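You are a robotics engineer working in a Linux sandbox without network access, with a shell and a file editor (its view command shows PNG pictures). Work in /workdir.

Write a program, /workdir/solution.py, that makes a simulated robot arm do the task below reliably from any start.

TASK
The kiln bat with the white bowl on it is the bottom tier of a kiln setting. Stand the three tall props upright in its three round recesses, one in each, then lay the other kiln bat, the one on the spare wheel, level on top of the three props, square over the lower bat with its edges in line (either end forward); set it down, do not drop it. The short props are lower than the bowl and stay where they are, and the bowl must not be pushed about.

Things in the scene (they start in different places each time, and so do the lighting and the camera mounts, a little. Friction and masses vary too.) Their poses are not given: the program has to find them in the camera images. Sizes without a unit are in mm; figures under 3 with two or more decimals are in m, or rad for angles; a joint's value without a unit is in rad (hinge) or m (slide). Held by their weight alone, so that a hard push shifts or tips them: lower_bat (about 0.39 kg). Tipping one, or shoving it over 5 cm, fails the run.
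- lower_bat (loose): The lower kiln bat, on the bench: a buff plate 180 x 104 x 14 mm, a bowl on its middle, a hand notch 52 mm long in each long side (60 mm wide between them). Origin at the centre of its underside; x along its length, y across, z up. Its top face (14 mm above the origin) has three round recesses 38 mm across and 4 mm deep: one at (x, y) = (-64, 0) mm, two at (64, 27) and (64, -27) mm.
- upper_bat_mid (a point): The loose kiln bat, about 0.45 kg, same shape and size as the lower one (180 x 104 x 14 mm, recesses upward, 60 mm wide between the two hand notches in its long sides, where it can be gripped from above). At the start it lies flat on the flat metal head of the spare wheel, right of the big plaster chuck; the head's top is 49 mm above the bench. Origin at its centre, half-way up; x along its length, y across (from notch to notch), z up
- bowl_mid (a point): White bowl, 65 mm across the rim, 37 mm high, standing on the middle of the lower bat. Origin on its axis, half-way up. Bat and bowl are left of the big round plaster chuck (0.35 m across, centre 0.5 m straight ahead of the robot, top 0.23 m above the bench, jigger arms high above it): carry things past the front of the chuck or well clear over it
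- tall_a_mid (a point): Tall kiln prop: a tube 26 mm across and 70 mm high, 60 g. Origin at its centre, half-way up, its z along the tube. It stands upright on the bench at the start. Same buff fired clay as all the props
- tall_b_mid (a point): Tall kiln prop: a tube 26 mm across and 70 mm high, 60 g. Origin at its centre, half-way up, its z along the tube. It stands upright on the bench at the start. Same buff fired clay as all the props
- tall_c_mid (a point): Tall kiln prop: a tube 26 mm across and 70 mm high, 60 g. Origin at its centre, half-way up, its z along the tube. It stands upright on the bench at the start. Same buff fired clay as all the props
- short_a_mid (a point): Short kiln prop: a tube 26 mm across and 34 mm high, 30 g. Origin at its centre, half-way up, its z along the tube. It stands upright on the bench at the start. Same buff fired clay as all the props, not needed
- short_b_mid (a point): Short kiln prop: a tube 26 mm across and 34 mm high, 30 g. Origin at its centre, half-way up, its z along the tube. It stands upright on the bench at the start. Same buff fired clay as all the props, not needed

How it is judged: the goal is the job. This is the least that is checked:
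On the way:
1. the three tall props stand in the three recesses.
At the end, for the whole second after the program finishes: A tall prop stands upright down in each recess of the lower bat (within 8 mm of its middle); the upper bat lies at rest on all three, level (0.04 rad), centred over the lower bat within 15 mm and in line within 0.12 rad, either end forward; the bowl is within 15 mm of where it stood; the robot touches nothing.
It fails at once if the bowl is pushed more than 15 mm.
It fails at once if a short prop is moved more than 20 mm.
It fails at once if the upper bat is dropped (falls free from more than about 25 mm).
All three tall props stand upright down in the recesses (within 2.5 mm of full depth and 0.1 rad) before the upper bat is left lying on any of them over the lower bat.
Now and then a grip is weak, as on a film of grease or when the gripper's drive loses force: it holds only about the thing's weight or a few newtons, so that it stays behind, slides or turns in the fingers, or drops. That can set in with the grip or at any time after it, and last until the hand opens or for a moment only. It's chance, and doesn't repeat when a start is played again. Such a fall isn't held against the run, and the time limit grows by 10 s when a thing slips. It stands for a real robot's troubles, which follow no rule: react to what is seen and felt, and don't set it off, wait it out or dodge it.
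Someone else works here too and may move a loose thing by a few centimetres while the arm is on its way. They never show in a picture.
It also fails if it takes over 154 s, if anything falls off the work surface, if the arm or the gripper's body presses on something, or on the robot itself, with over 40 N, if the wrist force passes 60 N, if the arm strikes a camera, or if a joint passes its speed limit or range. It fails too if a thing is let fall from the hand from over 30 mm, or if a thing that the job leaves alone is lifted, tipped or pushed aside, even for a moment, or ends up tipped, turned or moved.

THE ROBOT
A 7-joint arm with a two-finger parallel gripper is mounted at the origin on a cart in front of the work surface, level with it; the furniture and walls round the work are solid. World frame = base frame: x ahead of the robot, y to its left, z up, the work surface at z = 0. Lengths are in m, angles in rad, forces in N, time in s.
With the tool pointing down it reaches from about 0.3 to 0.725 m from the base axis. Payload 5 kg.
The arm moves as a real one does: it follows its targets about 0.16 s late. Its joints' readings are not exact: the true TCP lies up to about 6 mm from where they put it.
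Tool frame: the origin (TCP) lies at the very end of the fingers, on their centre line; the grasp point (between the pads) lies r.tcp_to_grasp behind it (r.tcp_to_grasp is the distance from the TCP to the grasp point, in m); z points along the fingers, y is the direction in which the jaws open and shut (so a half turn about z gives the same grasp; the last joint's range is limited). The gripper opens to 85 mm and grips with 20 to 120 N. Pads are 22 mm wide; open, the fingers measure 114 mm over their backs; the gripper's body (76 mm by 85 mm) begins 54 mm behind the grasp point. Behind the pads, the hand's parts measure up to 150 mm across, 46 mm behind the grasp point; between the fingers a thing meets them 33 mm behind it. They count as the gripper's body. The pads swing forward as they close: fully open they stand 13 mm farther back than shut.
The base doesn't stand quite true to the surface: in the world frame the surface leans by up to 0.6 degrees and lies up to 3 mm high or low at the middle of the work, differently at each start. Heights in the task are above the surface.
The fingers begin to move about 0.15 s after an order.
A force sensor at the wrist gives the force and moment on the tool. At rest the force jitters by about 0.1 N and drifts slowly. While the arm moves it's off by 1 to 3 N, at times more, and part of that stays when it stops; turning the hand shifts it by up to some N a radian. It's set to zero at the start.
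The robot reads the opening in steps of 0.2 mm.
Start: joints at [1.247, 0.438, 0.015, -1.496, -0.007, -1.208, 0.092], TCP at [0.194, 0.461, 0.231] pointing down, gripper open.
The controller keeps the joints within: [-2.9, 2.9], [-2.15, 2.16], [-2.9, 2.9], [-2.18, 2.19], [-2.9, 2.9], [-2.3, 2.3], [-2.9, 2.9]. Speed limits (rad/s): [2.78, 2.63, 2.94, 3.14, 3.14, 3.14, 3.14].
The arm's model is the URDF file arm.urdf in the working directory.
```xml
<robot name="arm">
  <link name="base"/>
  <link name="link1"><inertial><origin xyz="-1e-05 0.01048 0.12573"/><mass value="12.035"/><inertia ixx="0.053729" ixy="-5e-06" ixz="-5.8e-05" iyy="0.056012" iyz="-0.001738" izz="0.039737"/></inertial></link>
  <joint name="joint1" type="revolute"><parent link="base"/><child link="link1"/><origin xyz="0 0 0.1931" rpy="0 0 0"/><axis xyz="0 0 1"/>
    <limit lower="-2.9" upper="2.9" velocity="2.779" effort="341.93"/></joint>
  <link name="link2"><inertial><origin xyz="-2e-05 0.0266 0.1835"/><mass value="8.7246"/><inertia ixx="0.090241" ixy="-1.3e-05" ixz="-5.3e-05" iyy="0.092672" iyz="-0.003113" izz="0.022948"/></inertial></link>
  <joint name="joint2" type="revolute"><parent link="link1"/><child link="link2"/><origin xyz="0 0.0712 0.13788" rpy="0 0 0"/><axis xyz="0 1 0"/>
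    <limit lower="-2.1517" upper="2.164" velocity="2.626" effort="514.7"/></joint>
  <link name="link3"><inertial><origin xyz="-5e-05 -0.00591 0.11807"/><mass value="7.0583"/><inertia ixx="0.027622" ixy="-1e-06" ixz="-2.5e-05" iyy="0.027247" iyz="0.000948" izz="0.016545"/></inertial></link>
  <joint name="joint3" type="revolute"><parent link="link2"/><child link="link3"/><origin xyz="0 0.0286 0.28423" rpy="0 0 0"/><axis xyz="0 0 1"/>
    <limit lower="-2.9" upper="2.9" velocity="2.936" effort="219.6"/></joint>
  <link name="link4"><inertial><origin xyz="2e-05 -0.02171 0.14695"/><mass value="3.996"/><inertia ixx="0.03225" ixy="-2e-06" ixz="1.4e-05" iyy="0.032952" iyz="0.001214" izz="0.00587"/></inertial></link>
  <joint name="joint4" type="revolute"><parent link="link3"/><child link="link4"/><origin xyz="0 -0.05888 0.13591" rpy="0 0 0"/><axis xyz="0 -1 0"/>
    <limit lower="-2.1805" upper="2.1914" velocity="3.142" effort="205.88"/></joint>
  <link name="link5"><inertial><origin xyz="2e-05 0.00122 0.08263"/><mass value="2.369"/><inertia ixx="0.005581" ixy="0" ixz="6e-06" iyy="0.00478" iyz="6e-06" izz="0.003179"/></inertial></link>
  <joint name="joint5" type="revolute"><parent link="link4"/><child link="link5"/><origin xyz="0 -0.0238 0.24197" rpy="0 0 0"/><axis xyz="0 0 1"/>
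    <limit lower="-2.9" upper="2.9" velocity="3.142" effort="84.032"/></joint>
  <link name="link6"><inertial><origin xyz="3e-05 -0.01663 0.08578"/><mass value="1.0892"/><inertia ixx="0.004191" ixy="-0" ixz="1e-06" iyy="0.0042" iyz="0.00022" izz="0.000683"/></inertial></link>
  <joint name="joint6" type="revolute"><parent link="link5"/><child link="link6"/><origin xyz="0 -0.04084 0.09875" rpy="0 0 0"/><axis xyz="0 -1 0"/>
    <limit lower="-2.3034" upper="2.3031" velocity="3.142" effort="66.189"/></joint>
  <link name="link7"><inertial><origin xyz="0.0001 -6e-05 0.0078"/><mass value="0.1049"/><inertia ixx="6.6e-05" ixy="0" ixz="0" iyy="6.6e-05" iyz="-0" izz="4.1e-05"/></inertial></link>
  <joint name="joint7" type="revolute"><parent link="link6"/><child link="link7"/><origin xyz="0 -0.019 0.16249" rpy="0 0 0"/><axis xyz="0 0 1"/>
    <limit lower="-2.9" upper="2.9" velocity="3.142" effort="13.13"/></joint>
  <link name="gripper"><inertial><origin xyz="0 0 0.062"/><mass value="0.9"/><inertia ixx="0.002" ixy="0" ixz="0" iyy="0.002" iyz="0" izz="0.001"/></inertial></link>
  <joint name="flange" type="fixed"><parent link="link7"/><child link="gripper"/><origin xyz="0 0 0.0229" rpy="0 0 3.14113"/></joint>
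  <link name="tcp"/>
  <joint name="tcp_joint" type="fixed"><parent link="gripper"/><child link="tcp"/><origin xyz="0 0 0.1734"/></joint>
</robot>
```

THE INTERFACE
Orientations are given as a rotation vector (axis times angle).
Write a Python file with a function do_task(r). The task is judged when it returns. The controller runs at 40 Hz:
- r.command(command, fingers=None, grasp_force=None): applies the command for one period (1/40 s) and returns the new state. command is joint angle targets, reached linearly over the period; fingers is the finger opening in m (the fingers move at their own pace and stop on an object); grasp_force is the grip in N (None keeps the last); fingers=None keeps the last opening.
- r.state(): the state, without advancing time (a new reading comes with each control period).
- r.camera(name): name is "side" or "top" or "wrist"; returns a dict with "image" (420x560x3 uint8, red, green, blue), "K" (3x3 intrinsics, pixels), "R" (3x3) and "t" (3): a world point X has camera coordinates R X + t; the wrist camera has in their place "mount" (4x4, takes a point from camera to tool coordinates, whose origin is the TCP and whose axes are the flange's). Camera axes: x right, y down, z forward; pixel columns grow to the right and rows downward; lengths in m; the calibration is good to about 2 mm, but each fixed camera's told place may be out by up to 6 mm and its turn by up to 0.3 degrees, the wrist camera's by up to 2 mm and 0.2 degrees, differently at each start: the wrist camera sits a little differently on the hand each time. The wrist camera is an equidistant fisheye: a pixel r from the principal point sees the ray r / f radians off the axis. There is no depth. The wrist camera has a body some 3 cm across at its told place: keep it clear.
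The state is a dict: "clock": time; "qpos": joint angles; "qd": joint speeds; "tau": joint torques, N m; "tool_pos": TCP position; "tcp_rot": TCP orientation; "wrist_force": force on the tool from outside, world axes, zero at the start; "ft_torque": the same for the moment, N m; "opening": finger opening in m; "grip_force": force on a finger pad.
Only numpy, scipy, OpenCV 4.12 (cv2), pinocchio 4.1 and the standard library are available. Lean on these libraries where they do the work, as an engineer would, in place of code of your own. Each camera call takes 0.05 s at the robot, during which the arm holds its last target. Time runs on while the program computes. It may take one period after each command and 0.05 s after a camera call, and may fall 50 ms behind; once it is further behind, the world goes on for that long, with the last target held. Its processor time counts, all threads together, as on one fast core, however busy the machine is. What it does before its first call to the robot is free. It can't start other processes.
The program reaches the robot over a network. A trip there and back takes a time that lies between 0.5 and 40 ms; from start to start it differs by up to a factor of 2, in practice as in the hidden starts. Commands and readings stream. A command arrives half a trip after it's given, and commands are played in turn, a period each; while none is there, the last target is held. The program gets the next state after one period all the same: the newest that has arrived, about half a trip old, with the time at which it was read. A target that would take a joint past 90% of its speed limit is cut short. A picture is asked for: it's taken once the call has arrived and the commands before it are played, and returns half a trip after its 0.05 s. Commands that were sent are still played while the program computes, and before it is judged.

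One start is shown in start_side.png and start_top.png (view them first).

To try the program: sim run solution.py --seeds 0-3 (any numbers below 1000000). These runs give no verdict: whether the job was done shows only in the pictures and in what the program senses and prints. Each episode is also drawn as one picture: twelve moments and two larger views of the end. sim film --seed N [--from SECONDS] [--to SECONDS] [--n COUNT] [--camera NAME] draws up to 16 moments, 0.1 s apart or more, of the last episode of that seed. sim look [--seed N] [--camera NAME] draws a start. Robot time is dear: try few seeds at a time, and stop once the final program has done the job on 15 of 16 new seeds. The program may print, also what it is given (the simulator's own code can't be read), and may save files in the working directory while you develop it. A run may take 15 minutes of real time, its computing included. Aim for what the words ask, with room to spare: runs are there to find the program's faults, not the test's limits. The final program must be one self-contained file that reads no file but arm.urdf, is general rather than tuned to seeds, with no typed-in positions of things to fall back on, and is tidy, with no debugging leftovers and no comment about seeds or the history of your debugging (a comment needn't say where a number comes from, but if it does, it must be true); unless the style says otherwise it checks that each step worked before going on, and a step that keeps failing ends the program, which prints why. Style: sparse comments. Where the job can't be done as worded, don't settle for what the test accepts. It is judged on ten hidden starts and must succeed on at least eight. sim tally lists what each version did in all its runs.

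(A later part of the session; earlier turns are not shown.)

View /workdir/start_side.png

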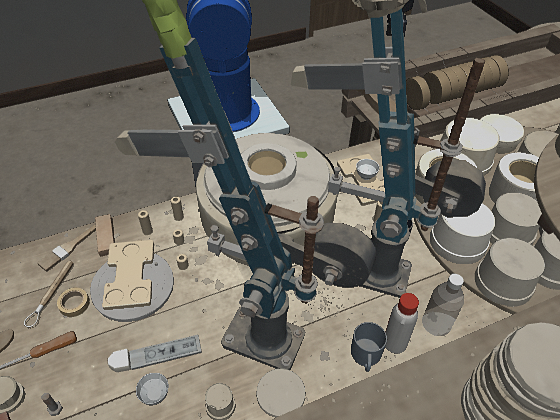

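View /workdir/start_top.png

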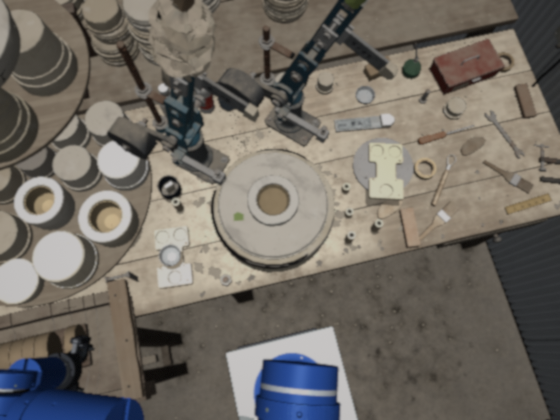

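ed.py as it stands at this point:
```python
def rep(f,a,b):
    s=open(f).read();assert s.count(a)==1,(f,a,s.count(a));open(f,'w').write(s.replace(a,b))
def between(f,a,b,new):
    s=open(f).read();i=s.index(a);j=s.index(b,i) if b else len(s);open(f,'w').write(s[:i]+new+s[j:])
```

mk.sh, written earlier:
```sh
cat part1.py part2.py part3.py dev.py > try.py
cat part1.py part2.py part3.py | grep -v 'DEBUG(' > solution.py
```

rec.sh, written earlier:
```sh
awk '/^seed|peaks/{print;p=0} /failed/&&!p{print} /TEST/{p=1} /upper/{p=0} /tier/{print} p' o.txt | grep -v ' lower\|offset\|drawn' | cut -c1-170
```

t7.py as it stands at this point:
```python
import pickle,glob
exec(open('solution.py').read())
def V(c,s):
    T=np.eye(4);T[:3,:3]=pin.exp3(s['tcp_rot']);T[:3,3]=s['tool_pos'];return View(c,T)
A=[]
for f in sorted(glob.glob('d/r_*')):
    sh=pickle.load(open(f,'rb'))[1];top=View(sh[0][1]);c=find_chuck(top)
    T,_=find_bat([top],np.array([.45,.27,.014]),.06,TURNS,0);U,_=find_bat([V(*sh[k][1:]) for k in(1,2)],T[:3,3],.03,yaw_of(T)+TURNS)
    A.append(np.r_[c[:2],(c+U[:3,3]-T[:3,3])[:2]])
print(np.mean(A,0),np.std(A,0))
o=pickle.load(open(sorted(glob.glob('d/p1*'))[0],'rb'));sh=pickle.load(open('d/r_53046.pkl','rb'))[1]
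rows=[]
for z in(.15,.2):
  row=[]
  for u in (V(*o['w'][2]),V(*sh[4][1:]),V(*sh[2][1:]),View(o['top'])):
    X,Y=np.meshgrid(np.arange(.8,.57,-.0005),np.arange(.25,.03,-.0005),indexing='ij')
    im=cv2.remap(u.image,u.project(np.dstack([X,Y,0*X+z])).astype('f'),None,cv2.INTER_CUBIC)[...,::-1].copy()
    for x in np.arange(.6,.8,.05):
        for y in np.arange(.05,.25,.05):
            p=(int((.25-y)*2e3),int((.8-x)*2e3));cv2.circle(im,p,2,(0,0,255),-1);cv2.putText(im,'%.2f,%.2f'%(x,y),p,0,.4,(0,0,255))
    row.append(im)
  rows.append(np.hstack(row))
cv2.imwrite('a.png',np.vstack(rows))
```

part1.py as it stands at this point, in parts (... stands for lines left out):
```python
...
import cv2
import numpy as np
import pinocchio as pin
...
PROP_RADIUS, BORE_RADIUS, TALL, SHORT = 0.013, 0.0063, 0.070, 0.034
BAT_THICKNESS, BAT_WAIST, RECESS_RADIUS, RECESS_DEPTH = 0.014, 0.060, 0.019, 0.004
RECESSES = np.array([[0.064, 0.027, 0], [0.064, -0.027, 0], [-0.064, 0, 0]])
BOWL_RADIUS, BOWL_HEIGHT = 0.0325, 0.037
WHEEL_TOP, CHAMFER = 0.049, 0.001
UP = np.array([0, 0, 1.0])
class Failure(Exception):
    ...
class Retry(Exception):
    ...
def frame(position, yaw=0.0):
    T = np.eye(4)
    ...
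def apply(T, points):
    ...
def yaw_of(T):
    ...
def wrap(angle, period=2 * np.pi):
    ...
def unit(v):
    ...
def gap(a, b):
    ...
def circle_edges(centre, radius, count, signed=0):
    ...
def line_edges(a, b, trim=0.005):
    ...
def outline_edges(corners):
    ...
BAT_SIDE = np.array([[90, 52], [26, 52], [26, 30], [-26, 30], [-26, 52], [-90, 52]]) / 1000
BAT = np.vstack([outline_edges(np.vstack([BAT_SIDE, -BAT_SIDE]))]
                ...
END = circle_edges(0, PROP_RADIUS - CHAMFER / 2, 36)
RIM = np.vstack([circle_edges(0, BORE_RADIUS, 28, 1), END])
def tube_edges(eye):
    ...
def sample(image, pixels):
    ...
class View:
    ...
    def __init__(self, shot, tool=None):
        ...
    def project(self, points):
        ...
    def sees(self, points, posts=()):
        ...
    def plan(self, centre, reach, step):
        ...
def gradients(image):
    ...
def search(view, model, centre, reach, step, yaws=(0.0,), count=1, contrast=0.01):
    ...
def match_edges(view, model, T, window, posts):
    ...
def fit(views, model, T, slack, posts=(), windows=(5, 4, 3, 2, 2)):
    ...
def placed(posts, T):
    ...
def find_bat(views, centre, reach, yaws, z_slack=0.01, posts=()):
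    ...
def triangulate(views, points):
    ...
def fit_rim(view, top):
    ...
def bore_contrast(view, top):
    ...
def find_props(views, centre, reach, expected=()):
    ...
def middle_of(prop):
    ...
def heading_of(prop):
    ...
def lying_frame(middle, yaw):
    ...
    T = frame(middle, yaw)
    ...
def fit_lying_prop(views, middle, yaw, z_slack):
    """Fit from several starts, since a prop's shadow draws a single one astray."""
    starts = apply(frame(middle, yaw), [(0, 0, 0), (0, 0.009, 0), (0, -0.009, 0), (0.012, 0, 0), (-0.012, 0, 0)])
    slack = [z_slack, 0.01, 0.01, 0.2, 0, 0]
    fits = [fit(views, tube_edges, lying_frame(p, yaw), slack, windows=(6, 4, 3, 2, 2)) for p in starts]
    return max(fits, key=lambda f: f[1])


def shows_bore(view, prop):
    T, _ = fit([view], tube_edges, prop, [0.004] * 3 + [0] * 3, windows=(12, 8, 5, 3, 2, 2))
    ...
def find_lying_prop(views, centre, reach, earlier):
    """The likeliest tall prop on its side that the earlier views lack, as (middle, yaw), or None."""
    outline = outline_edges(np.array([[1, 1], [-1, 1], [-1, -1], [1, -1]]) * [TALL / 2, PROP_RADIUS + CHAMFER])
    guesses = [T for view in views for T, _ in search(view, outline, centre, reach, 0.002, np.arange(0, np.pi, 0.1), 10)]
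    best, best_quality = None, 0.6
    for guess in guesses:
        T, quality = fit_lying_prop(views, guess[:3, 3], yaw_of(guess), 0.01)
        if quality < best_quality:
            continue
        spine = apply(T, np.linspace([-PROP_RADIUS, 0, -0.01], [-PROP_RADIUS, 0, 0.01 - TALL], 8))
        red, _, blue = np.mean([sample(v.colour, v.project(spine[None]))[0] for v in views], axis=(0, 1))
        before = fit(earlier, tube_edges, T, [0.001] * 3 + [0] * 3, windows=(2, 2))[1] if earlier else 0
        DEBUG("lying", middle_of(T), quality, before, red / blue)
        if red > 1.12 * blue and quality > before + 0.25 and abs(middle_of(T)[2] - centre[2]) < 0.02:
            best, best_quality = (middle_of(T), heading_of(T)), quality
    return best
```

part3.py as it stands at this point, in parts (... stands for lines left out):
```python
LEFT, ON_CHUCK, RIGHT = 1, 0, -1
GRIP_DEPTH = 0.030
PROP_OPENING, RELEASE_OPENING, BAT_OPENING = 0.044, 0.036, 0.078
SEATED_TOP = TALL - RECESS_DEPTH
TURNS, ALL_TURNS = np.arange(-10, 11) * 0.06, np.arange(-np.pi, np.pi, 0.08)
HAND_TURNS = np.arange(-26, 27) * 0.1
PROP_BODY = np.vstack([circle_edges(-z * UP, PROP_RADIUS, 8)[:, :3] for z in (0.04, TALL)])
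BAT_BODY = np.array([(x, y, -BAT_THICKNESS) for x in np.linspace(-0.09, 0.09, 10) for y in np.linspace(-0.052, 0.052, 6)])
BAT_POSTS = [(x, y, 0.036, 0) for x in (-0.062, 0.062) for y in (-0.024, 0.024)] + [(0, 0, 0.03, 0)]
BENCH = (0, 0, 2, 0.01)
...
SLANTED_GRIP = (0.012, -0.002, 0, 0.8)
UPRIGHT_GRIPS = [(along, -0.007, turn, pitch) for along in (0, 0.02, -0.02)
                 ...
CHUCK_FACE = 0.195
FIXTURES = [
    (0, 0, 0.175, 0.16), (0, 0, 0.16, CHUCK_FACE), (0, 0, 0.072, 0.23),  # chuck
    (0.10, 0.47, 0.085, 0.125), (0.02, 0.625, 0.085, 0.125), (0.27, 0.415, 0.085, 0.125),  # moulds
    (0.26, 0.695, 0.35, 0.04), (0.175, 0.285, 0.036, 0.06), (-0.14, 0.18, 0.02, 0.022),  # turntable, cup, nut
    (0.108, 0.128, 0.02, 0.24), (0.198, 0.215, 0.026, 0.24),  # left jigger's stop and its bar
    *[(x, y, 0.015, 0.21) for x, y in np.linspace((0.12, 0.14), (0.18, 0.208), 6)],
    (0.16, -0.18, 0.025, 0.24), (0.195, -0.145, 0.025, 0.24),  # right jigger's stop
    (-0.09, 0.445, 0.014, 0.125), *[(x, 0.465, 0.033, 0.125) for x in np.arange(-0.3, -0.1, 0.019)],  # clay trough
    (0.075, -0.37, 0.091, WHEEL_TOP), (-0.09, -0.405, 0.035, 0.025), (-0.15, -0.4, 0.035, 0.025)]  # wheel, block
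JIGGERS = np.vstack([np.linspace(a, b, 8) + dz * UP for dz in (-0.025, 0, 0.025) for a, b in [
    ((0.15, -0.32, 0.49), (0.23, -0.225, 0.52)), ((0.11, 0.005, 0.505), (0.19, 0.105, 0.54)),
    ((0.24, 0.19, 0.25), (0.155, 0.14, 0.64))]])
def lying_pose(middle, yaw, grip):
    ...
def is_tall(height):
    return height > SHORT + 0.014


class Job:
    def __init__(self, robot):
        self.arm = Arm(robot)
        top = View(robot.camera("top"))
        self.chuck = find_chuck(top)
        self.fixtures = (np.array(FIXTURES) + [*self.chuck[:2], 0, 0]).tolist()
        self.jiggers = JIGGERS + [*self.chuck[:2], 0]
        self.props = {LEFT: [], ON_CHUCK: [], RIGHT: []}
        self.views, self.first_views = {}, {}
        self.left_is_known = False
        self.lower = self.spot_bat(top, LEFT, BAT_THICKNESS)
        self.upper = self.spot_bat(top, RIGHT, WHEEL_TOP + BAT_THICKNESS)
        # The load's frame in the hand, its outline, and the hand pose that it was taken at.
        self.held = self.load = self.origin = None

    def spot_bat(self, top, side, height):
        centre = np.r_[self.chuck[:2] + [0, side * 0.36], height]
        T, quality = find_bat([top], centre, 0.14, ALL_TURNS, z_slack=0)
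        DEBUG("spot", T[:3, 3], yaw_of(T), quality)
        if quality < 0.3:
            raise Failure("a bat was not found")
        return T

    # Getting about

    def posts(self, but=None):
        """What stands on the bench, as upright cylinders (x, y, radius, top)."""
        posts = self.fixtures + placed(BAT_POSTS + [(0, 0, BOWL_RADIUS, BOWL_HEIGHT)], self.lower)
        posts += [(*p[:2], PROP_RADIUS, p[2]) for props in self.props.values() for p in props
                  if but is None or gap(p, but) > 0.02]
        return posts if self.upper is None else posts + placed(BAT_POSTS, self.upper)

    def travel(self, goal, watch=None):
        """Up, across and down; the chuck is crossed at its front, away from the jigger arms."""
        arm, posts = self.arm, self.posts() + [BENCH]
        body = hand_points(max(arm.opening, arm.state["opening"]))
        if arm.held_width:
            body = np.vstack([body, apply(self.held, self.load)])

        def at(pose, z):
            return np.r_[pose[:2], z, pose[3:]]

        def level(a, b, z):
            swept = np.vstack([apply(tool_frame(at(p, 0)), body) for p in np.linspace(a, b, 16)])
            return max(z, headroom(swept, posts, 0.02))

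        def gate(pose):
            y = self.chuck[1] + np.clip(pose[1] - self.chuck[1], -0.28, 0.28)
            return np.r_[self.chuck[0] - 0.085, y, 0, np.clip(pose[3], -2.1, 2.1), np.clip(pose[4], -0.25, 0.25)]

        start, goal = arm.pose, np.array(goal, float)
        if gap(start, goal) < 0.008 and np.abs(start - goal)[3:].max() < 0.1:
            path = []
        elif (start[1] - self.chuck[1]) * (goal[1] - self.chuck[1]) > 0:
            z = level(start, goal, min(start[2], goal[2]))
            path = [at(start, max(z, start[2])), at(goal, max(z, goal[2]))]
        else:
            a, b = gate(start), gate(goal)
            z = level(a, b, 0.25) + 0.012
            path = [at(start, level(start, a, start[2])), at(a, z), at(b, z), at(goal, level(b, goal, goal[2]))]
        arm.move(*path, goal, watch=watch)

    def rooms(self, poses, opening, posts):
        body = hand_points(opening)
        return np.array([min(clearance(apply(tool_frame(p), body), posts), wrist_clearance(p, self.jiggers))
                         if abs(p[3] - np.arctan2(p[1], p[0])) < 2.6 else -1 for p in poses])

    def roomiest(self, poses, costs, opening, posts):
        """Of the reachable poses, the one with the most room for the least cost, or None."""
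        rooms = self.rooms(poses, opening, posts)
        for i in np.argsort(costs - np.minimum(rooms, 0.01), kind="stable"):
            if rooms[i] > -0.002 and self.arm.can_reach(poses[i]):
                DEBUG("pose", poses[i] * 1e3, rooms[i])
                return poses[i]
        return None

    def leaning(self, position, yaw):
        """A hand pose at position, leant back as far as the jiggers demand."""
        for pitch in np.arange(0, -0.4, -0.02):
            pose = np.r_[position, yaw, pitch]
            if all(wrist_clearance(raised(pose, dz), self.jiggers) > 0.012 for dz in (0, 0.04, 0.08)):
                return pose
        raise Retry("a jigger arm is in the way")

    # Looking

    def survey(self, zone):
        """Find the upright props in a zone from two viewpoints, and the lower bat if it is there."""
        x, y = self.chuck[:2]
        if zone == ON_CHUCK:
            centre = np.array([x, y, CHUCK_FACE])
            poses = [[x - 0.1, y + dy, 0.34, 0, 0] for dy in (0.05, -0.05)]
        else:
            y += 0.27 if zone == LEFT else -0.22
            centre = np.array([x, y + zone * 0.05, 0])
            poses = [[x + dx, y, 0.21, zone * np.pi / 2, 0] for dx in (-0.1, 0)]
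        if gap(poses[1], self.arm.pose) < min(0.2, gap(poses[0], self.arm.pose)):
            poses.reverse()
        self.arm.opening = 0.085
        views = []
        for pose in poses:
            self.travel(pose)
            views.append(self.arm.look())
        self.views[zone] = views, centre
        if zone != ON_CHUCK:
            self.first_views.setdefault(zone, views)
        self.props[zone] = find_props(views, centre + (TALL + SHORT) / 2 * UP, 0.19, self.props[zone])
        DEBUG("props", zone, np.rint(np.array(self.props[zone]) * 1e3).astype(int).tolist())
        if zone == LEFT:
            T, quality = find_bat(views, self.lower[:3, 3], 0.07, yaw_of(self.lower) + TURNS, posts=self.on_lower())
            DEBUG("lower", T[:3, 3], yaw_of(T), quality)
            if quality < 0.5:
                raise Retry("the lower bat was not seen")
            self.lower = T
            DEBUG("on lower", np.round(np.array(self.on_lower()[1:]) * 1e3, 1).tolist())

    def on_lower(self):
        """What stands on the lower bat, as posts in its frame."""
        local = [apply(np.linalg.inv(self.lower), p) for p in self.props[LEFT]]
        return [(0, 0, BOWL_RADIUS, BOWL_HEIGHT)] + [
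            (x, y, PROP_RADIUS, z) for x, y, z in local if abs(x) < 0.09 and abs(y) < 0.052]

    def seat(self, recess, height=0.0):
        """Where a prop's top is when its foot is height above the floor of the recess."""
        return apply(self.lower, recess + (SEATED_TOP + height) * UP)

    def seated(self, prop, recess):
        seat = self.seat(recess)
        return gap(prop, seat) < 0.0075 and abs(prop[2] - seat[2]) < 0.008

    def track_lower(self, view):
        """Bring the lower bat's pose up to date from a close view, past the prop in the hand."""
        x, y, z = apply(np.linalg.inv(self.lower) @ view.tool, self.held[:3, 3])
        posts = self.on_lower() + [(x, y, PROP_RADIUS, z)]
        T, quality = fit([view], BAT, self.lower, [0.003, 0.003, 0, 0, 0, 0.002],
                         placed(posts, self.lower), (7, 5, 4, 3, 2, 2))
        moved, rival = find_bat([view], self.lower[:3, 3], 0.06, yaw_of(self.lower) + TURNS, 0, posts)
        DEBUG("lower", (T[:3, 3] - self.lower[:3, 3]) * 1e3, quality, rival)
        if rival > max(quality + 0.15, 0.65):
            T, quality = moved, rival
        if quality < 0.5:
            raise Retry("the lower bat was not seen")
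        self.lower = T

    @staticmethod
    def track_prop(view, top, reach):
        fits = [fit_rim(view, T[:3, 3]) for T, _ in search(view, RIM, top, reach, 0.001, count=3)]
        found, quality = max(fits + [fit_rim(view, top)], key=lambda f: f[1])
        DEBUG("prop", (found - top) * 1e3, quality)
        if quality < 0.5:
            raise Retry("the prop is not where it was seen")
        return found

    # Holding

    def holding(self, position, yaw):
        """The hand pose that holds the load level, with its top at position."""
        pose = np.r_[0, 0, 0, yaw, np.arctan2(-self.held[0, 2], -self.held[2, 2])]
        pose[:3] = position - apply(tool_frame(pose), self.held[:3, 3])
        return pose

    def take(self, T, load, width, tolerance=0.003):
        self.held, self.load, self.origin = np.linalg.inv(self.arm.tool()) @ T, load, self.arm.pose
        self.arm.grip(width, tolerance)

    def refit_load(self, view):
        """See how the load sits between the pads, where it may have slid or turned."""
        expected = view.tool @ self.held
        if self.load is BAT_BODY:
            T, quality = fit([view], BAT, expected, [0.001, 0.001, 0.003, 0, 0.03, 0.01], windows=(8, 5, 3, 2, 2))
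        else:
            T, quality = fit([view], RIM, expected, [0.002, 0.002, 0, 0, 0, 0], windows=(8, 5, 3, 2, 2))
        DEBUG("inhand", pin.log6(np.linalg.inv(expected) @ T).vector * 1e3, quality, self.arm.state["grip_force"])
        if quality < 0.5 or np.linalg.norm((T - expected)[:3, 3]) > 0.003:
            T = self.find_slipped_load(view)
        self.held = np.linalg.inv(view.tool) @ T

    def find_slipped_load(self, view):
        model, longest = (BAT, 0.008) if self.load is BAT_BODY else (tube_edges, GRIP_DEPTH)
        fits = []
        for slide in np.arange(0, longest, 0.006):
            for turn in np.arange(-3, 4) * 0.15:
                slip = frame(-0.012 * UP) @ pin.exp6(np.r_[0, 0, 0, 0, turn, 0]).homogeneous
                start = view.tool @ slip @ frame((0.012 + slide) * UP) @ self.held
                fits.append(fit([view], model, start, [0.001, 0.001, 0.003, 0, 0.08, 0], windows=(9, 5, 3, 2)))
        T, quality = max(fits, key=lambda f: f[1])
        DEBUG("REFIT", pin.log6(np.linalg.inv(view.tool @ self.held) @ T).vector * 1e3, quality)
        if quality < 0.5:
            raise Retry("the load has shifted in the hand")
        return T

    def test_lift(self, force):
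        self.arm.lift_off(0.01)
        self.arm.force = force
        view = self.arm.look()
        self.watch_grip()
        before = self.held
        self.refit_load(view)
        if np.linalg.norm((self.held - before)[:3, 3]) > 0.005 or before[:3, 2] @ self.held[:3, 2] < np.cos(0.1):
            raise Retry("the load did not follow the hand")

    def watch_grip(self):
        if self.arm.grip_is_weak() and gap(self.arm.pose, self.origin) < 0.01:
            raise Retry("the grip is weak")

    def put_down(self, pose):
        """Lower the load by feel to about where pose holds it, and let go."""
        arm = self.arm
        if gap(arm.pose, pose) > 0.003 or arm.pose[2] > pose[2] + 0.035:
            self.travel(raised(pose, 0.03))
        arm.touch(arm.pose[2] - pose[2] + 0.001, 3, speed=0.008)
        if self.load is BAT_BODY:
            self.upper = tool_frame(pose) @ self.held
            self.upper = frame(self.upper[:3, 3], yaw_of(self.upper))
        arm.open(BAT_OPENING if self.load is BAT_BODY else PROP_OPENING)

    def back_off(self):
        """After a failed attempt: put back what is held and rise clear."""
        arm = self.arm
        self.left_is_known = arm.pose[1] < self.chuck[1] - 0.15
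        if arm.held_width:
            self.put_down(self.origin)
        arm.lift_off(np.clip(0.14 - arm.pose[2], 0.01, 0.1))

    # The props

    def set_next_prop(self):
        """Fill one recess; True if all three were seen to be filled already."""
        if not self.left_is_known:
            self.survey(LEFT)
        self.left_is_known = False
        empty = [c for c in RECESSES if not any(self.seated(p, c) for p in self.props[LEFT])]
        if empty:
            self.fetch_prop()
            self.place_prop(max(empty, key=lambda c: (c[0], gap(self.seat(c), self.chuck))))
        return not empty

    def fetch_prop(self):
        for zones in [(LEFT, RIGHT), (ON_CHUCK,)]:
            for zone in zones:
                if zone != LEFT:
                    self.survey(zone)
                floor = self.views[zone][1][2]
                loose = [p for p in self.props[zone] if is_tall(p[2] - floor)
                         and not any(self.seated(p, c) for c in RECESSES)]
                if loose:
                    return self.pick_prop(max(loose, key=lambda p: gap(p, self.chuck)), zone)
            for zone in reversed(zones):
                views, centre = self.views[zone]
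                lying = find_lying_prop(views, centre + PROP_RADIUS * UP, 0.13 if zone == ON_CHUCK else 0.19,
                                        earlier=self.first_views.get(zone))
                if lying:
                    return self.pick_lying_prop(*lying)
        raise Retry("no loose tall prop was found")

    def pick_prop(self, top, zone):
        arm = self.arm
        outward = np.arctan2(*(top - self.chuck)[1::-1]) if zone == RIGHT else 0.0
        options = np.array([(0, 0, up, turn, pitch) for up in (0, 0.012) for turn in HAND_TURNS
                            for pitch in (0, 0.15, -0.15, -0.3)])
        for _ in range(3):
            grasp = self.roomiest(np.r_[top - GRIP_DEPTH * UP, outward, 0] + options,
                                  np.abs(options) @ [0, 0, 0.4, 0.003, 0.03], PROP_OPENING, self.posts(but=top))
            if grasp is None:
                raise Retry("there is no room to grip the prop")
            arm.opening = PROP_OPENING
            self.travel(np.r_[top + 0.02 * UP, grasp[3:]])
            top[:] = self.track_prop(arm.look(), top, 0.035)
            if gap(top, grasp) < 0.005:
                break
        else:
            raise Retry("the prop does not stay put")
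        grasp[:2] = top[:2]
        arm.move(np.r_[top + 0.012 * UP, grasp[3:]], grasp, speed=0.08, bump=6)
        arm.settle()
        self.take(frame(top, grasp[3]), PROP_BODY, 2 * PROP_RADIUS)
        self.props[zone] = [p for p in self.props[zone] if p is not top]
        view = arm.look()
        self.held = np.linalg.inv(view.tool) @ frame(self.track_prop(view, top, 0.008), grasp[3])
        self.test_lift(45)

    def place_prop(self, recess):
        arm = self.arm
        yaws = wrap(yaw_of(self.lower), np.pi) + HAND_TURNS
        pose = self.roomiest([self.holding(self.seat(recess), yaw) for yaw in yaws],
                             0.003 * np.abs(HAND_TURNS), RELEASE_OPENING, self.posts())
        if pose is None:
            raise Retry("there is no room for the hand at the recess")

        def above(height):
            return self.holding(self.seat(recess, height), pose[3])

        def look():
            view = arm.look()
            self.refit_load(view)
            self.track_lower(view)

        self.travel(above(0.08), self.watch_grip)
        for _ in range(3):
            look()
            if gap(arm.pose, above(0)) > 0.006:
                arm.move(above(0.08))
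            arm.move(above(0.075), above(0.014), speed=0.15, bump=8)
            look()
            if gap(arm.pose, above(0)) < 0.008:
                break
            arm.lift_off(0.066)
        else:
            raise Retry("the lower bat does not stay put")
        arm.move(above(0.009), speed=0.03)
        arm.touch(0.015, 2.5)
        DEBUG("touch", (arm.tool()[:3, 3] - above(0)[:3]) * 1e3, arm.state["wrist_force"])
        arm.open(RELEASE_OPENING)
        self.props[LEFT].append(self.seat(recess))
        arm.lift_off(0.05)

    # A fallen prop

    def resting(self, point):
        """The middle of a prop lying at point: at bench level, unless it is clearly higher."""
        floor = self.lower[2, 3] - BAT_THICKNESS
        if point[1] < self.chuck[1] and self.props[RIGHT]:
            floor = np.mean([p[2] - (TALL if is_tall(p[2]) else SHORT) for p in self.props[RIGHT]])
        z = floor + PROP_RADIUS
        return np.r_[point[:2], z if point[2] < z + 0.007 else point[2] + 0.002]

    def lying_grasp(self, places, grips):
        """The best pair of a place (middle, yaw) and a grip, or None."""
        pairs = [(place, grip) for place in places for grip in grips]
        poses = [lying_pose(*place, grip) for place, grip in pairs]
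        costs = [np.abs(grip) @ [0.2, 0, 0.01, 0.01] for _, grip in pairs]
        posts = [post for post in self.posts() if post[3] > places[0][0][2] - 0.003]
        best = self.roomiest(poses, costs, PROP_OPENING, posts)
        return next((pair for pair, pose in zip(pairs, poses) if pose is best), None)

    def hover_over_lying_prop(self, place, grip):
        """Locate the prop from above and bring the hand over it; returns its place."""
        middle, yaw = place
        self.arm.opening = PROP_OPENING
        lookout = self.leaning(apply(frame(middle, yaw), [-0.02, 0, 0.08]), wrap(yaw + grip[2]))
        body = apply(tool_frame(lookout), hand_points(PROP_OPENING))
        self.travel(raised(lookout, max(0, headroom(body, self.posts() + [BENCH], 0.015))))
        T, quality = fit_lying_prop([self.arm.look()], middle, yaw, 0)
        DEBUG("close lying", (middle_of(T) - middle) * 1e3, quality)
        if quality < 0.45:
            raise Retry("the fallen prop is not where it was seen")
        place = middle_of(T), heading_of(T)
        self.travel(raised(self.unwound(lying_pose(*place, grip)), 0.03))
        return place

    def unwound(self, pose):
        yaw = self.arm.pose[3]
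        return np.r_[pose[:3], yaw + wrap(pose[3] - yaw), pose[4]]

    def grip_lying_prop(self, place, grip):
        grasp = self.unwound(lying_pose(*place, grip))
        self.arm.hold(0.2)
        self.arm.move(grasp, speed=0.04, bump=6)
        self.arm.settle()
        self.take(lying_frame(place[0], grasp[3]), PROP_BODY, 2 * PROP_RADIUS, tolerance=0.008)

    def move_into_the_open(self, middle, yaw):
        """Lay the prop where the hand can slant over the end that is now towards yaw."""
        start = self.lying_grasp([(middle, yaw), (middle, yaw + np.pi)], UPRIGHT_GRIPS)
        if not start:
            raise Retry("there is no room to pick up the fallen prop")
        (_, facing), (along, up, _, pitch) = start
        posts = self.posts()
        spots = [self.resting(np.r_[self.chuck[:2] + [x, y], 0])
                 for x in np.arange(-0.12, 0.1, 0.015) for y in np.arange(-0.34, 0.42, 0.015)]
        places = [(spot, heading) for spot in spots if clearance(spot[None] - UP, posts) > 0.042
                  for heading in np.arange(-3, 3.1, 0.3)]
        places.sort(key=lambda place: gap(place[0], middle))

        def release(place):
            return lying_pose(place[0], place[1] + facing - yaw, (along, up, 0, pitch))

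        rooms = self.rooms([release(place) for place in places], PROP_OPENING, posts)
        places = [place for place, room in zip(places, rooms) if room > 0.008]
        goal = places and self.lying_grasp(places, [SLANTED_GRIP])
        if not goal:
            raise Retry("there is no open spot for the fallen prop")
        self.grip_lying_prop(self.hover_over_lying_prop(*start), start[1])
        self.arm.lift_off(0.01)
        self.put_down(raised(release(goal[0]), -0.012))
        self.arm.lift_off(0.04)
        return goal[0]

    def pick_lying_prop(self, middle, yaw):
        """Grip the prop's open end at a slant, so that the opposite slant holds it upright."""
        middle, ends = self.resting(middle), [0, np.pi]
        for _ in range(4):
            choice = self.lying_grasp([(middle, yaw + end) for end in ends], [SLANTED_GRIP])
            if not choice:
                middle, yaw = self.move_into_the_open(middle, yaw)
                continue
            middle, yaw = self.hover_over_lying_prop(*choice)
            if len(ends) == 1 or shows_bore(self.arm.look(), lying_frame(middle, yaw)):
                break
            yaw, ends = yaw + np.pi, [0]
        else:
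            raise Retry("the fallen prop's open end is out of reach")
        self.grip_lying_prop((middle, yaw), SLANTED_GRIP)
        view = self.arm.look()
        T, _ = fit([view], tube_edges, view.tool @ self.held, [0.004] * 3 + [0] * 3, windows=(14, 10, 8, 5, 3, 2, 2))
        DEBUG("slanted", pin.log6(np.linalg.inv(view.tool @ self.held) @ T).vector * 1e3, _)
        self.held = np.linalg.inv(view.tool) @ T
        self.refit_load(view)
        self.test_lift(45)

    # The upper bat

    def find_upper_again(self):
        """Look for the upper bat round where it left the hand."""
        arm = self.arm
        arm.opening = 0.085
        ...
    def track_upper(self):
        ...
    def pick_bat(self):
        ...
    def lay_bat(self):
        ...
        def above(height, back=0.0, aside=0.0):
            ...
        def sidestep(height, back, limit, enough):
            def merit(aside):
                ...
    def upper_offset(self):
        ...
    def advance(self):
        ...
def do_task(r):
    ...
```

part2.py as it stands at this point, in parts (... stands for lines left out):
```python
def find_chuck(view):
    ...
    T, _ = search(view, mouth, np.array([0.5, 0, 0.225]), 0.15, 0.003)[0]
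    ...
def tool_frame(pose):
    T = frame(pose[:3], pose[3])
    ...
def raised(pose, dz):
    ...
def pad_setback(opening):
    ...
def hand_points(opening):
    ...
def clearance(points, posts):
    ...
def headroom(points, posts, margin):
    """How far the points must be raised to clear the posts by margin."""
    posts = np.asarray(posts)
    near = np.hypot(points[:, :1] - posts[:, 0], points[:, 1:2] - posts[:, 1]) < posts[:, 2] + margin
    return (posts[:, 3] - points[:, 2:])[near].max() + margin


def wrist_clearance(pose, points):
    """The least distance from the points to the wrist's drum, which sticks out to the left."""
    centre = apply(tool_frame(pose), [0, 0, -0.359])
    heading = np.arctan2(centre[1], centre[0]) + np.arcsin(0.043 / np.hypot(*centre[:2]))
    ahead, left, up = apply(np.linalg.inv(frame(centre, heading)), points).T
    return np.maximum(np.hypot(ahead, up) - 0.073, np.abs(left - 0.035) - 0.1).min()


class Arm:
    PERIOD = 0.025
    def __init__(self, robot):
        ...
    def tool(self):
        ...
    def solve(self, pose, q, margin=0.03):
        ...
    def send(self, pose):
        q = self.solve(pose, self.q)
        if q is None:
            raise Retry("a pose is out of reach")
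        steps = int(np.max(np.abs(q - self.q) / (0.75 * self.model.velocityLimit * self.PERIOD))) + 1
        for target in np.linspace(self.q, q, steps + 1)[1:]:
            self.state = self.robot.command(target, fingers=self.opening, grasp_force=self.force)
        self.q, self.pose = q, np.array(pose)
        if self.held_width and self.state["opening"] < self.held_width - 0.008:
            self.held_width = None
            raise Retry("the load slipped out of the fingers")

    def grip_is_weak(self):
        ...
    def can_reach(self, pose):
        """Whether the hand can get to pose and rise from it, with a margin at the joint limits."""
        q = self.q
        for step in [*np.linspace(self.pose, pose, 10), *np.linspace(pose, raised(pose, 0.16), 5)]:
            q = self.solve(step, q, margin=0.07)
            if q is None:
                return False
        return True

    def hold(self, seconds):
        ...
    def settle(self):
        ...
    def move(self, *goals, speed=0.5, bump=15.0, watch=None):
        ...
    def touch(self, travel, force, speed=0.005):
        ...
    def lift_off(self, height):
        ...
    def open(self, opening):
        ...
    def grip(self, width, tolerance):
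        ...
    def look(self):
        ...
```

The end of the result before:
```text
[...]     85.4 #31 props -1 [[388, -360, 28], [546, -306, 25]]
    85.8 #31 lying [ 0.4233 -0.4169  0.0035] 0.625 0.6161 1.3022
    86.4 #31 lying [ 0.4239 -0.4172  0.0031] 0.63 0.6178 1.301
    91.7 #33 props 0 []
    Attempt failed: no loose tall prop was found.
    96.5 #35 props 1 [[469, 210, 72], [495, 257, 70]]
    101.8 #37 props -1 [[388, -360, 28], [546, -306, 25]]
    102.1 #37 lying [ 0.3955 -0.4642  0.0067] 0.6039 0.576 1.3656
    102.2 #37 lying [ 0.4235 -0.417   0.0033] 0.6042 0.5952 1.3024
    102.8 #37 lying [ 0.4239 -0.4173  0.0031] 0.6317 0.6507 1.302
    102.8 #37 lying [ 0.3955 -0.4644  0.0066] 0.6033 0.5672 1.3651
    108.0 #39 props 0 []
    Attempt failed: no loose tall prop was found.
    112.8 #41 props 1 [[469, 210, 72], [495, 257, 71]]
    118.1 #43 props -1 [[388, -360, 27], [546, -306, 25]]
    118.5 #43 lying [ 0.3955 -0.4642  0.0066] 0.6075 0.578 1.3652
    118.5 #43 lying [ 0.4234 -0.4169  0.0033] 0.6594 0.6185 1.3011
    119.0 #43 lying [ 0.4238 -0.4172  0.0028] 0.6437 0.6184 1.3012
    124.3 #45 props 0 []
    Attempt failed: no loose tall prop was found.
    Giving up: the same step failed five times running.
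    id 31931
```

```bash
cd /workdir; cat > t8.py <<'E'
import pickle
exec(open('solution.py').read())
np.set_printoptions(precision=3,suppress=True)
def V(c,s):
    T=np.eye(4);T[:3,:3]=pin.exp3(s['tcp_rot']);T[:3,3]=s['tool_pos'];return View(c,T)
log,sh=pickle.load(open('d/r_53046.pkl','rb'))
for i in range(32,40):print(i,sh[i][2]['qpos'])
print(log[-1][1]['qpos'])
sh=pickle.load(open('d/r_31931.pkl','rb'))[1];v=[V(*sh[k][1:]) for k in(24,25)]
outline = outline_edges(np.array([[1, 1], [-1, 1], [-1, -1], [1, -1]]) * [TALL / 2, PROP_RADIUS + CHAMFER])
I=[]
for u in v:
  for k,(T,s) in enumerate(search(u,outline,np.array([.5,-.335,.013]),.19,.002,np.arange(0,np.pi,.1),25)):
    if gap(T[:3,3],(.405,-.281))<.05:
        F,q=fit_lying_prop(v,T[:3,3],yaw_of(T),.01);print(k,T[:3,3],yaw_of(T),s,middle_of(F),q)
cv2.imwrite('a.png',np.hstack([cv2.resize(u.image[80:300,150:430,::-1],None,fx=3,fy=3) for u in v]))
E
python3 t8.py
```

View /workdir/a.png

```text
32 [-0.558  0.552  0.001 -1.796  0.001 -0.791  1.896]
33 [-1.22   0.892  0.001 -1.648  0.863 -1.107  0.643]
34 [-0.638  0.541  0.001 -1.823 -0.001 -0.778 -1.31 ]
35 [-0.542  0.616 -0.001 -1.679 -0.    -0.846  2.459]
36 [-1.26   0.871  0.001 -1.999  1.463 -0.793  0.381]
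37 [-1.259  0.842  0.001 -2.004  1.443 -0.793  0.413]
38 [ 1.117  0.652  0.001 -2.012 -0.918 -0.989  2.589]
39 [ 1.097  0.782 -0.001 -2.038 -1.021 -0.886  2.737]
[ 1.076  0.465  0.001 -2.155 -0.996 -0.861  2.427]
0 [ 0.394 -0.295  0.013] 2.8000000000000003 0.7691162 [ 0.39  -0.305  0.012] 0.4223739401590496
0 [ 0.398 -0.295  0.013] 2.8000000000000003 0.77816427 [ 0.404 -0.284  0.007] 0.6380858677033919
1 [ 0.404 -0.281  0.013] 2.9000000000000004 0.5958232 [ 0.405 -0.281  0.008] 0.7486844088067696
```

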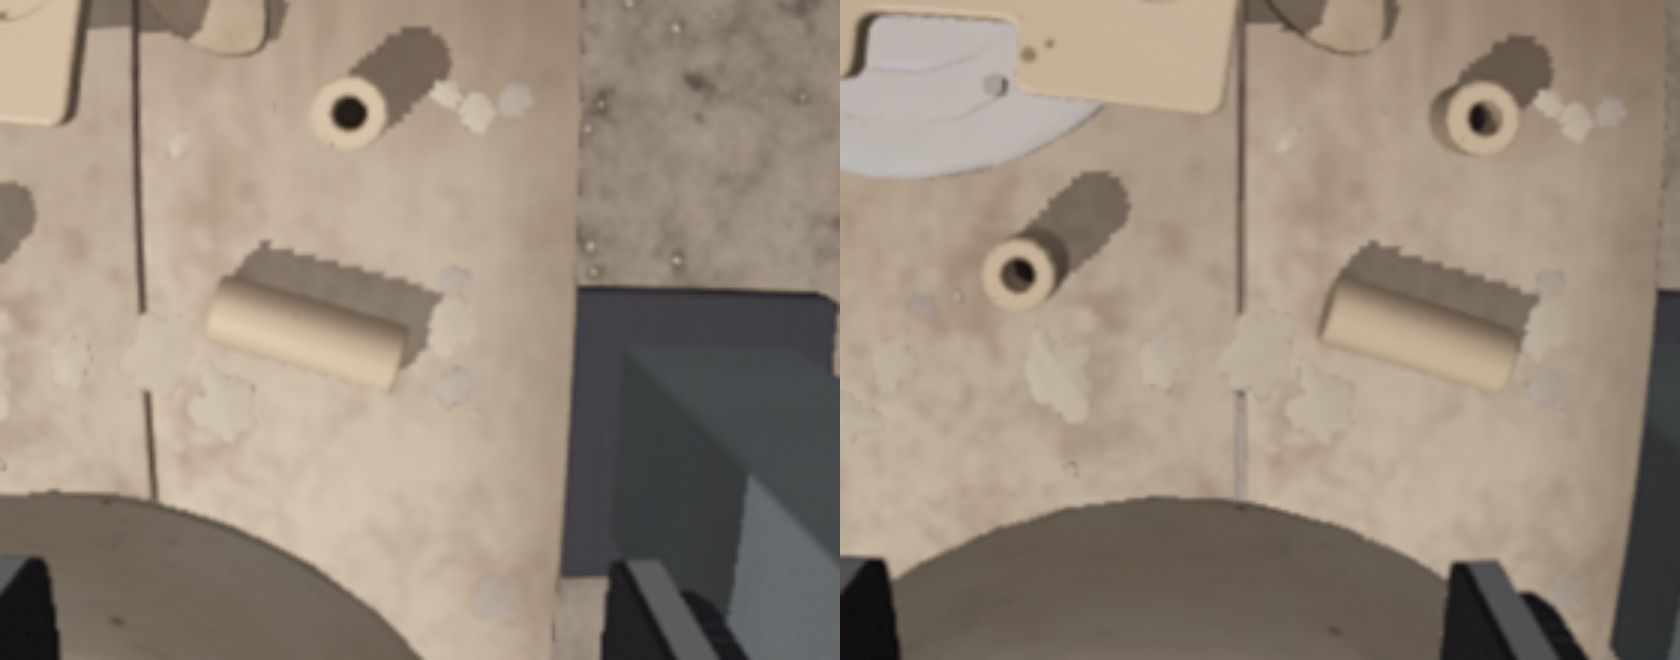

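```bash
cd /workdir; python3 - <<'E'
from ed import *
rep('part1.py','[(0, 0, 0), (0, 0.009, 0), (0, -0.009, 0), (0.012, 0, 0), (-0.012, 0, 0)]','[(x, y, 0) for x in (-0.009, 0, 0.009) for y in np.arange(-2, 3) * 0.007]')
rep('part1.py','np.arange(0, np.pi, 0.1), 10)]','np.arange(0, np.pi, 0.1), 5)]')
rep('part3.py','def put_down(self, pose):','def put_down(self, pose, height):')
rep('part3.py','"""Lower the load by feel to about where pose holds it, and let go."""','"""Lower the load by feel from height above pose, and let go."""')
rep('part3.py','''pose[2] + 0.035:
            self.travel(raised(pose, 0.03))''','''pose[2] + height:
            self.travel(raised(pose, height))
            arm.hold(0.2)''')
rep('part3.py','self.put_down(self.origin)','self.put_down(self.origin, GRIP_DEPTH)')
rep('part3.py','self.put_down(raised(release(goal[0]), -0.012))','self.put_down(raised(release(goal[0]), -0.01), 0.022)')
between('part3.py','        posts = self.posts()\n        spots','        def release','''        places = [(spot, heading) for spot in self.open_spots() for heading in np.arange(-3, 3.1, 0.3)]

''')
rep('part3.py','for place in places], PROP_OPENING, posts)','for place in places], PROP_OPENING, self.posts())')
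rep('part3.py','    def lying_grasp','''    def open_spots(self):
        """Free places on the bench for a lying prop's middle, the nearest first."""
        posts = self.posts()
        spots = [np.r_[self.chuck[:2] + [x, y], -1]
                 for x in np.arange(-0.12, 0.1, 0.015) for y in np.arange(-0.34, 0.42, 0.015)]
        spots = [self.resting(spot) for spot in spots if clearance(spot[None], posts) > 0.042]
        return sorted(spots, key=lambda spot: gap(spot, self.arm.pose))

    def lying_grasp''')
between('part3.py','        view = self.arm.look()\n        T, _ = fit([view], tube','    # The upper bat','''        self.arm.lift_off(0.01)
        poses = [self.holding(spot + (TALL - PROP_RADIUS) * UP, heading)
                 for spot in self.open_spots() for heading in np.arange(-3, 3.1, 0.2)]
        poses = [p for p in poses if gap(wrist_centre(p), (0, 0)) > 0.45]
        costs = [0.001 * np.linalg.norm(p - self.arm.pose) for p in poses]
        goal = self.roomiest(poses, costs, PROP_OPENING, self.posts() + [BENCH])
        if goal is None:
            raise Retry("there is no room to stand the fallen prop up")
        self.put_down(raised(goal, -0.01), 0.024)
        top = apply(self.arm.tool(), self.held[:3, 3])
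        zone = LEFT if top[1] > self.chuck[1] else RIGHT
        top[2] = self.resting(top - UP)[2] + TALL - PROP_RADIUS
        self.props[zone].append(top)
        self.arm.lift_off(0.06)
        self.pick_prop(top, zone)

''')
rep('part3.py','"""Grip the prop\'s open end at a slant, so that the opposite slant holds it upright."""','"""Grip the prop\'s open end at a slant, stand it up at the opposite slant, and take it afresh."""')
rep('part2.py','def wrist_clearance','''def wrist_centre(pose):
    return apply(tool_frame(pose), [0, 0, -0.359])


def wrist_clearance''')
rep('part2.py','centre = apply(tool_frame(pose), [0, 0, -0.359])','centre = wrist_centre(pose)')
rep('part2.py','''            if q is None:
                return False''','''            if q is None or q[5] > -0.25:  # a straight wrist is singular
                return False''')
E
sh mk.sh; cat try.py topple.py > try2.py; sim run try2.py --seeds 8-11 > o.txt; sh rec.sh | grep -v inhand
```

```text
seed 8: ran (150.99 s, 5.13 s of it while the program computed)
  peaks (forces smoothed over 0.04 s; joint_speed as a share of its limit): {'wrist_N': 30.51, 'joint_speed': 0.69}; upsets: ['tall_a was moved 16 mm at 26.5 s']
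    Attempt failed: the grip is weak.
    Attempt failed: TEST toppled.
    Attempt failed: TEST toppled.
    76.4 #30 props -1 [[385, -367, 31], [459, -301, 29]]
    76.8 #30 lying [ 0.4011 -0.2754  0.0118] 0.7553 0.2509 1.3812
    77.9 #30 pose [  393.8  -284.9     6.8 -2231.    800. ] 0.0049
    79.4 #31 close lying [ 0.6208 -0.1814 -0.    ] 0.9156
    81.9 #32 bore 0.1337
    81.9 #32 pose [  401.7  -275.6     1.8 -2221.      0. ] 0.0101
    82.3 #32 pose [  379.5  -301.5     6.8 -3000.    800. ] 0.0139
    84.9 #33 close lying [0.0934 0.2993 0.    ] 0.8989
    88.8 #33 grip 0.0251 21.7044
    96.0 #33 pose [  379.5  -301.5     6.8 -3000.    800. ] 0.0139
    99.9 #34 close lying [1.5 0.1 0. ] 0.7651
    104.8 #34 grip 0.0251 22.7885
    105.8 #34 pose [  495.5   163.5    42.6 -2200.   -771.3] 0.0239
    112.7 #34 pose [ 496.9  164.4   35.3 1100.     0. ] 0.0113
    117.7 #35 prop [-1.5 -0.2  0. ] 0.9453
    120.0 #35 grip 0.0253 21.3727
    120.3 #36 prop [-1.8 -1.   0. ] 0.8565
    121.4 #37 pose [373.1 260.7  45.4 363.2  -0.2] 0.0214
    127.5 #39 touch [-0.3212 -0.022   0.4338] [ 0.1 -3.1 22.8]
    131.5 #41 props 1 [[482, 332, 76], [373, 261, 77], [501, 281, 76]]
    The tier is set.
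seed 9: stopped at 154.01 s: out of time (154.01 s, 15.33 s of it while the program computed)
  peaks (forces smoothed over 0.04 s; joint_speed as a share of its limit): {'wrist_N': 19.67, 'joint_speed': 0.69}; upsets: ['tall_a was moved 22 mm at 4.8 s']
    Attempt failed: TEST toppled.
    Attempt failed: TEST toppled.
    69.9 #26 props -1 [[396, -358, 31], [547, -309, 30]]
    70.5 #26 lying [ 0.3543 -0.2944  0.0112] 0.767 0.2845 1.2908
    71.4 #26 pose [  345.1  -302.1     7.5 -2445.    800. ] 0.0229
    73.1 #27 close lying [0.8 1.4 0. ] 0.8139
    75.0 #28 bore 0.2957
    75.0 #28 pose [ 355.1 -293.     2.5  688.6    0. ] 0.0152
    75.2 #28 pose [  372.9  -297.7     7.5 -3000.    800. ] 0.0146
    78.8 #29 close lying [ 1.2 -0.9  0. ] 0.5906
    82.1 #29 grip 0.0251 21.6867
    89.7 #29 pose [  372.9  -297.7     7.5 -3000.    800. ] 0.0146
    91.0 #30 close lying [1.  1.2 0. ] 0.7177
    95.7 #30 grip 0.0251 22.9387
    96.6 #30 pose [  459.1   152.5    39.9 -2000.   -770.1] 0.0158
    103.1 #30 pose [ 460.2  153.4   33.4 1200.   150. ] 0.0101
    108.1 #31 prop [-1.  -0.6  0. ] 0.457
    Attempt failed: the prop is not where it was seen.
    112.1 #33 props 1 [[507, 304, 75], [526, 253, 74]]
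    117.3 #35 props -1 [[396, -358, 31], [547, -309, 29]]
    118.5 #35 lying [ 0.3971 -0.4661  0.0148] 0.6134 0.6078 1.3621
    118.7 #35 lying [ 0.4272 -0.4188  0.0082] 0.6188 0.6077 1.2938
    124.5 #37 props 0 []
    Attempt failed: no loose tall prop was found.
    129.7 #39 props 1 [[506, 304, 73], [526, 253, 73]]
    135.0 #41 props -1 [[396, -358, 30], [547, -309, 28]]
    136.2 #41 lying [ 0.3972 -0.4663  0.0139] 0.6218 0.6127 1.3623
    136.6 #41 lying [ 0.4279 -0.4182  0.0111] 0.6075 0.6112 1.2959
    142.3 #43 props 0 []
    Attempt failed: no loose tall prop was found.
    147.6 #45 props 1 [[506, 304, 74], [526, 253, 74]]
    153.0 #47 props -1 [[396, -358, 31], [547, -309, 29]]
    id 53046
seed 10: ran (162.53 s, 6.66 s of it while the program computed)
  peaks (forces smoothed over 0.04 s; joint_speed as a share of its limit): {'wrist_N': 22.08, 'joint_speed': 0.69}
    Attempt failed: TEST toppled.
    Attempt failed: TEST toppled.
    66.6 #25 props 1 [[508, 204, 80], [522, 259, 75]]
    71.8 #27 props -1 [[459, -298, 28], [541, -299, 29]]
    73.8 #27 lying [0.5865 0.2147 0.0049] 0.8254 0.1514 1.2993
    74.9 #27 pose [ 586.5  214.7    4.  1187.2 -250. ] 0.0016
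    75.2 #27 pose [  393.1  -313.9     5.4 -3000.    800. ] 0.0387
    79.3 #28 close lying [ 0.3  0.8 -0. ] 0.8932
    83.3 #28 grip 0.0251 22.0589
    91.8 #28 pose [  393.1  -313.9     5.4 -3000.    800. ] 0.0387
    93.3 #29 close lying [-0.8  0.2  0. ] 0.8326
    95.8 #30 bore 0.3632
    95.8 #30 pose [ 404.2 -312.1    0.4  131.5    0. ] 0.0228
    96.0 #30 pose [  378.1  -313.9     5.4 -3000.    800. ] 0.0452
    99.7 #31 close lying [-6.2  0.5  0. ] 0.7466
    103.0 #31 grip 0.0258 7.484
    110.1 #31 pose [  378.1  -313.9     5.4 -3000.    800. ] 0.0452
    111.2 #32 close lying [-2.3  0.1 -0. ] 0.784
    115.9 #32 grip 0.0253 23.3976
    116.8 #32 pose [  373.3  -342.5    41.  -3000.   -770.2] 0.0117
    123.3 #32 pose [  374.8  -342.6    34.4 -1975.7     0. ] 0.0354
    125.6 #33 prop [ 6.4  3.  -0. ] 0.7711
    125.7 #33 pose [  381.2  -339.6    34.4 -1975.7     0. ] 0.0307
    126.3 #34 prop [-0.17   -0.0073  0.    ] 0.7122
    128.6 #34 grip 0.0253 21.1762
    128.9 #35 prop [ 2.2  0.7 -0. ] 0.5742
    130.0 #36 pose [ 394.4  271.1   48.1 -340.2    1. ] 0.0222
    138.4 #38 touch [ 0.2  0.7 -1.3] [ 0.4 -2.6 18.4]
    143.0 #40 props 1 [[505, 202, 79], [398, 272, 78], [522, 259, 75]]
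    The tier is set.
seed 11: ran (159.77 s, 8.27 s of it while the program computed)
  peaks (forces smoothed over 0.04 s; joint_speed as a share of its limit): {'wrist_N': 20.82, 'joint_speed': 0.7}
    Attempt failed: TEST toppled.
    Attempt failed: TEST toppled.
    69.5 #25 props -1 [[546, -306, 25], [388, -360, 27]]
    69.8 #25 lying [ 0.4051 -0.2846  0.0111] 0.6056 0.2808 1.2794
    70.2 #25 lying [ 0.4234 -0.417   0.0035] 0.6566 0.6115 1.3016
    70.5 #25 lying [ 0.4046 -0.2812  0.0072] 0.7421 0.1684 1.2705
    71.1 #25 pose [  385.2  -275.9    -1.7 -3055.5   250. ] 0.0097
    71.3 #25 pose [  431.   -334.2     3.3 -2700.    800. ] 0.016
    73.5 #26 close lying [ 2.5 -0.2  0. ] 0.8034
    77.5 #26 grip 0.0288 19.6313
    83.2 #26 pose [  431.   -334.2     3.3 -2700.    800. ] 0.016
    84.8 #27 close lying [0.7502 0.0042 0.    ] 0.4455
    Attempt failed: the fallen prop is not where it was seen.
    88.7 #29 props -1 [[388, -360, 27], [546, -306, 25]]
    89.0 #29 lying [ 0.4424 -0.3288  0.0051] 0.6943 0.1859 1.2727
    89.7 #29 lying [ 0.4425 -0.3282  0.0052] 0.7256 0.2261 1.2741
    90.2 #29 pose [  430.7  -330.4     3.2 -2956.7   800. ] 0.0103
    92.2 #30 close lying [ 1.6 -1.5  0. ] 0.5533
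    94.5 #31 bore 0.9925
    Attempt failed: the hand bumped into something.
    101.8 #33 props -1 [[545, -306, 27], [384, -358, 29]]
    102.1 #33 lying [ 0.4425 -0.3281  0.006 ] 0.686 0.2274 1.274
    103.3 #33 pose [  430.7  -330.2     4.8 -2960.7   800. ] 0.0121
    105.4 #34 close lying [ 1.2 -1.4 -0. ] 0.5544
    107.7 #35 bore 0.9142
    110.5 #35 grip 0.0251 22.1637
    111.3 #35 pose [  531.1   149.4    37.5 -2000.   -770.1] 0.0144
    117.7 #35 pose [531.8 150.8  31.  800.  150. ] 0.0112
    122.3 #36 prop [ -8.  -12.3  -0. ] 0.805
    122.4 #36 pose [ 523.8  138.6   31.  1200.   150. ] 0.0
    124.0 #37 prop [1.8 0.1 0. ] 0.819
    126.3 #37 grip 0.0253 21.399
    126.7 #38 prop [-1.1 -2.1 -0. ] 0.7643
    127.7 #39 pose [ 369.7  291.    41.1 -472.6  149.5] 0.0177
    135.2 #41 touch [-0.1  0.7 -1.3] [-1.5  0.8 18.1]
    140.0 #43 props 1 [[469, 210, 72], [370, 292, 71], [495, 257, 71]]
    The tier is set.
```

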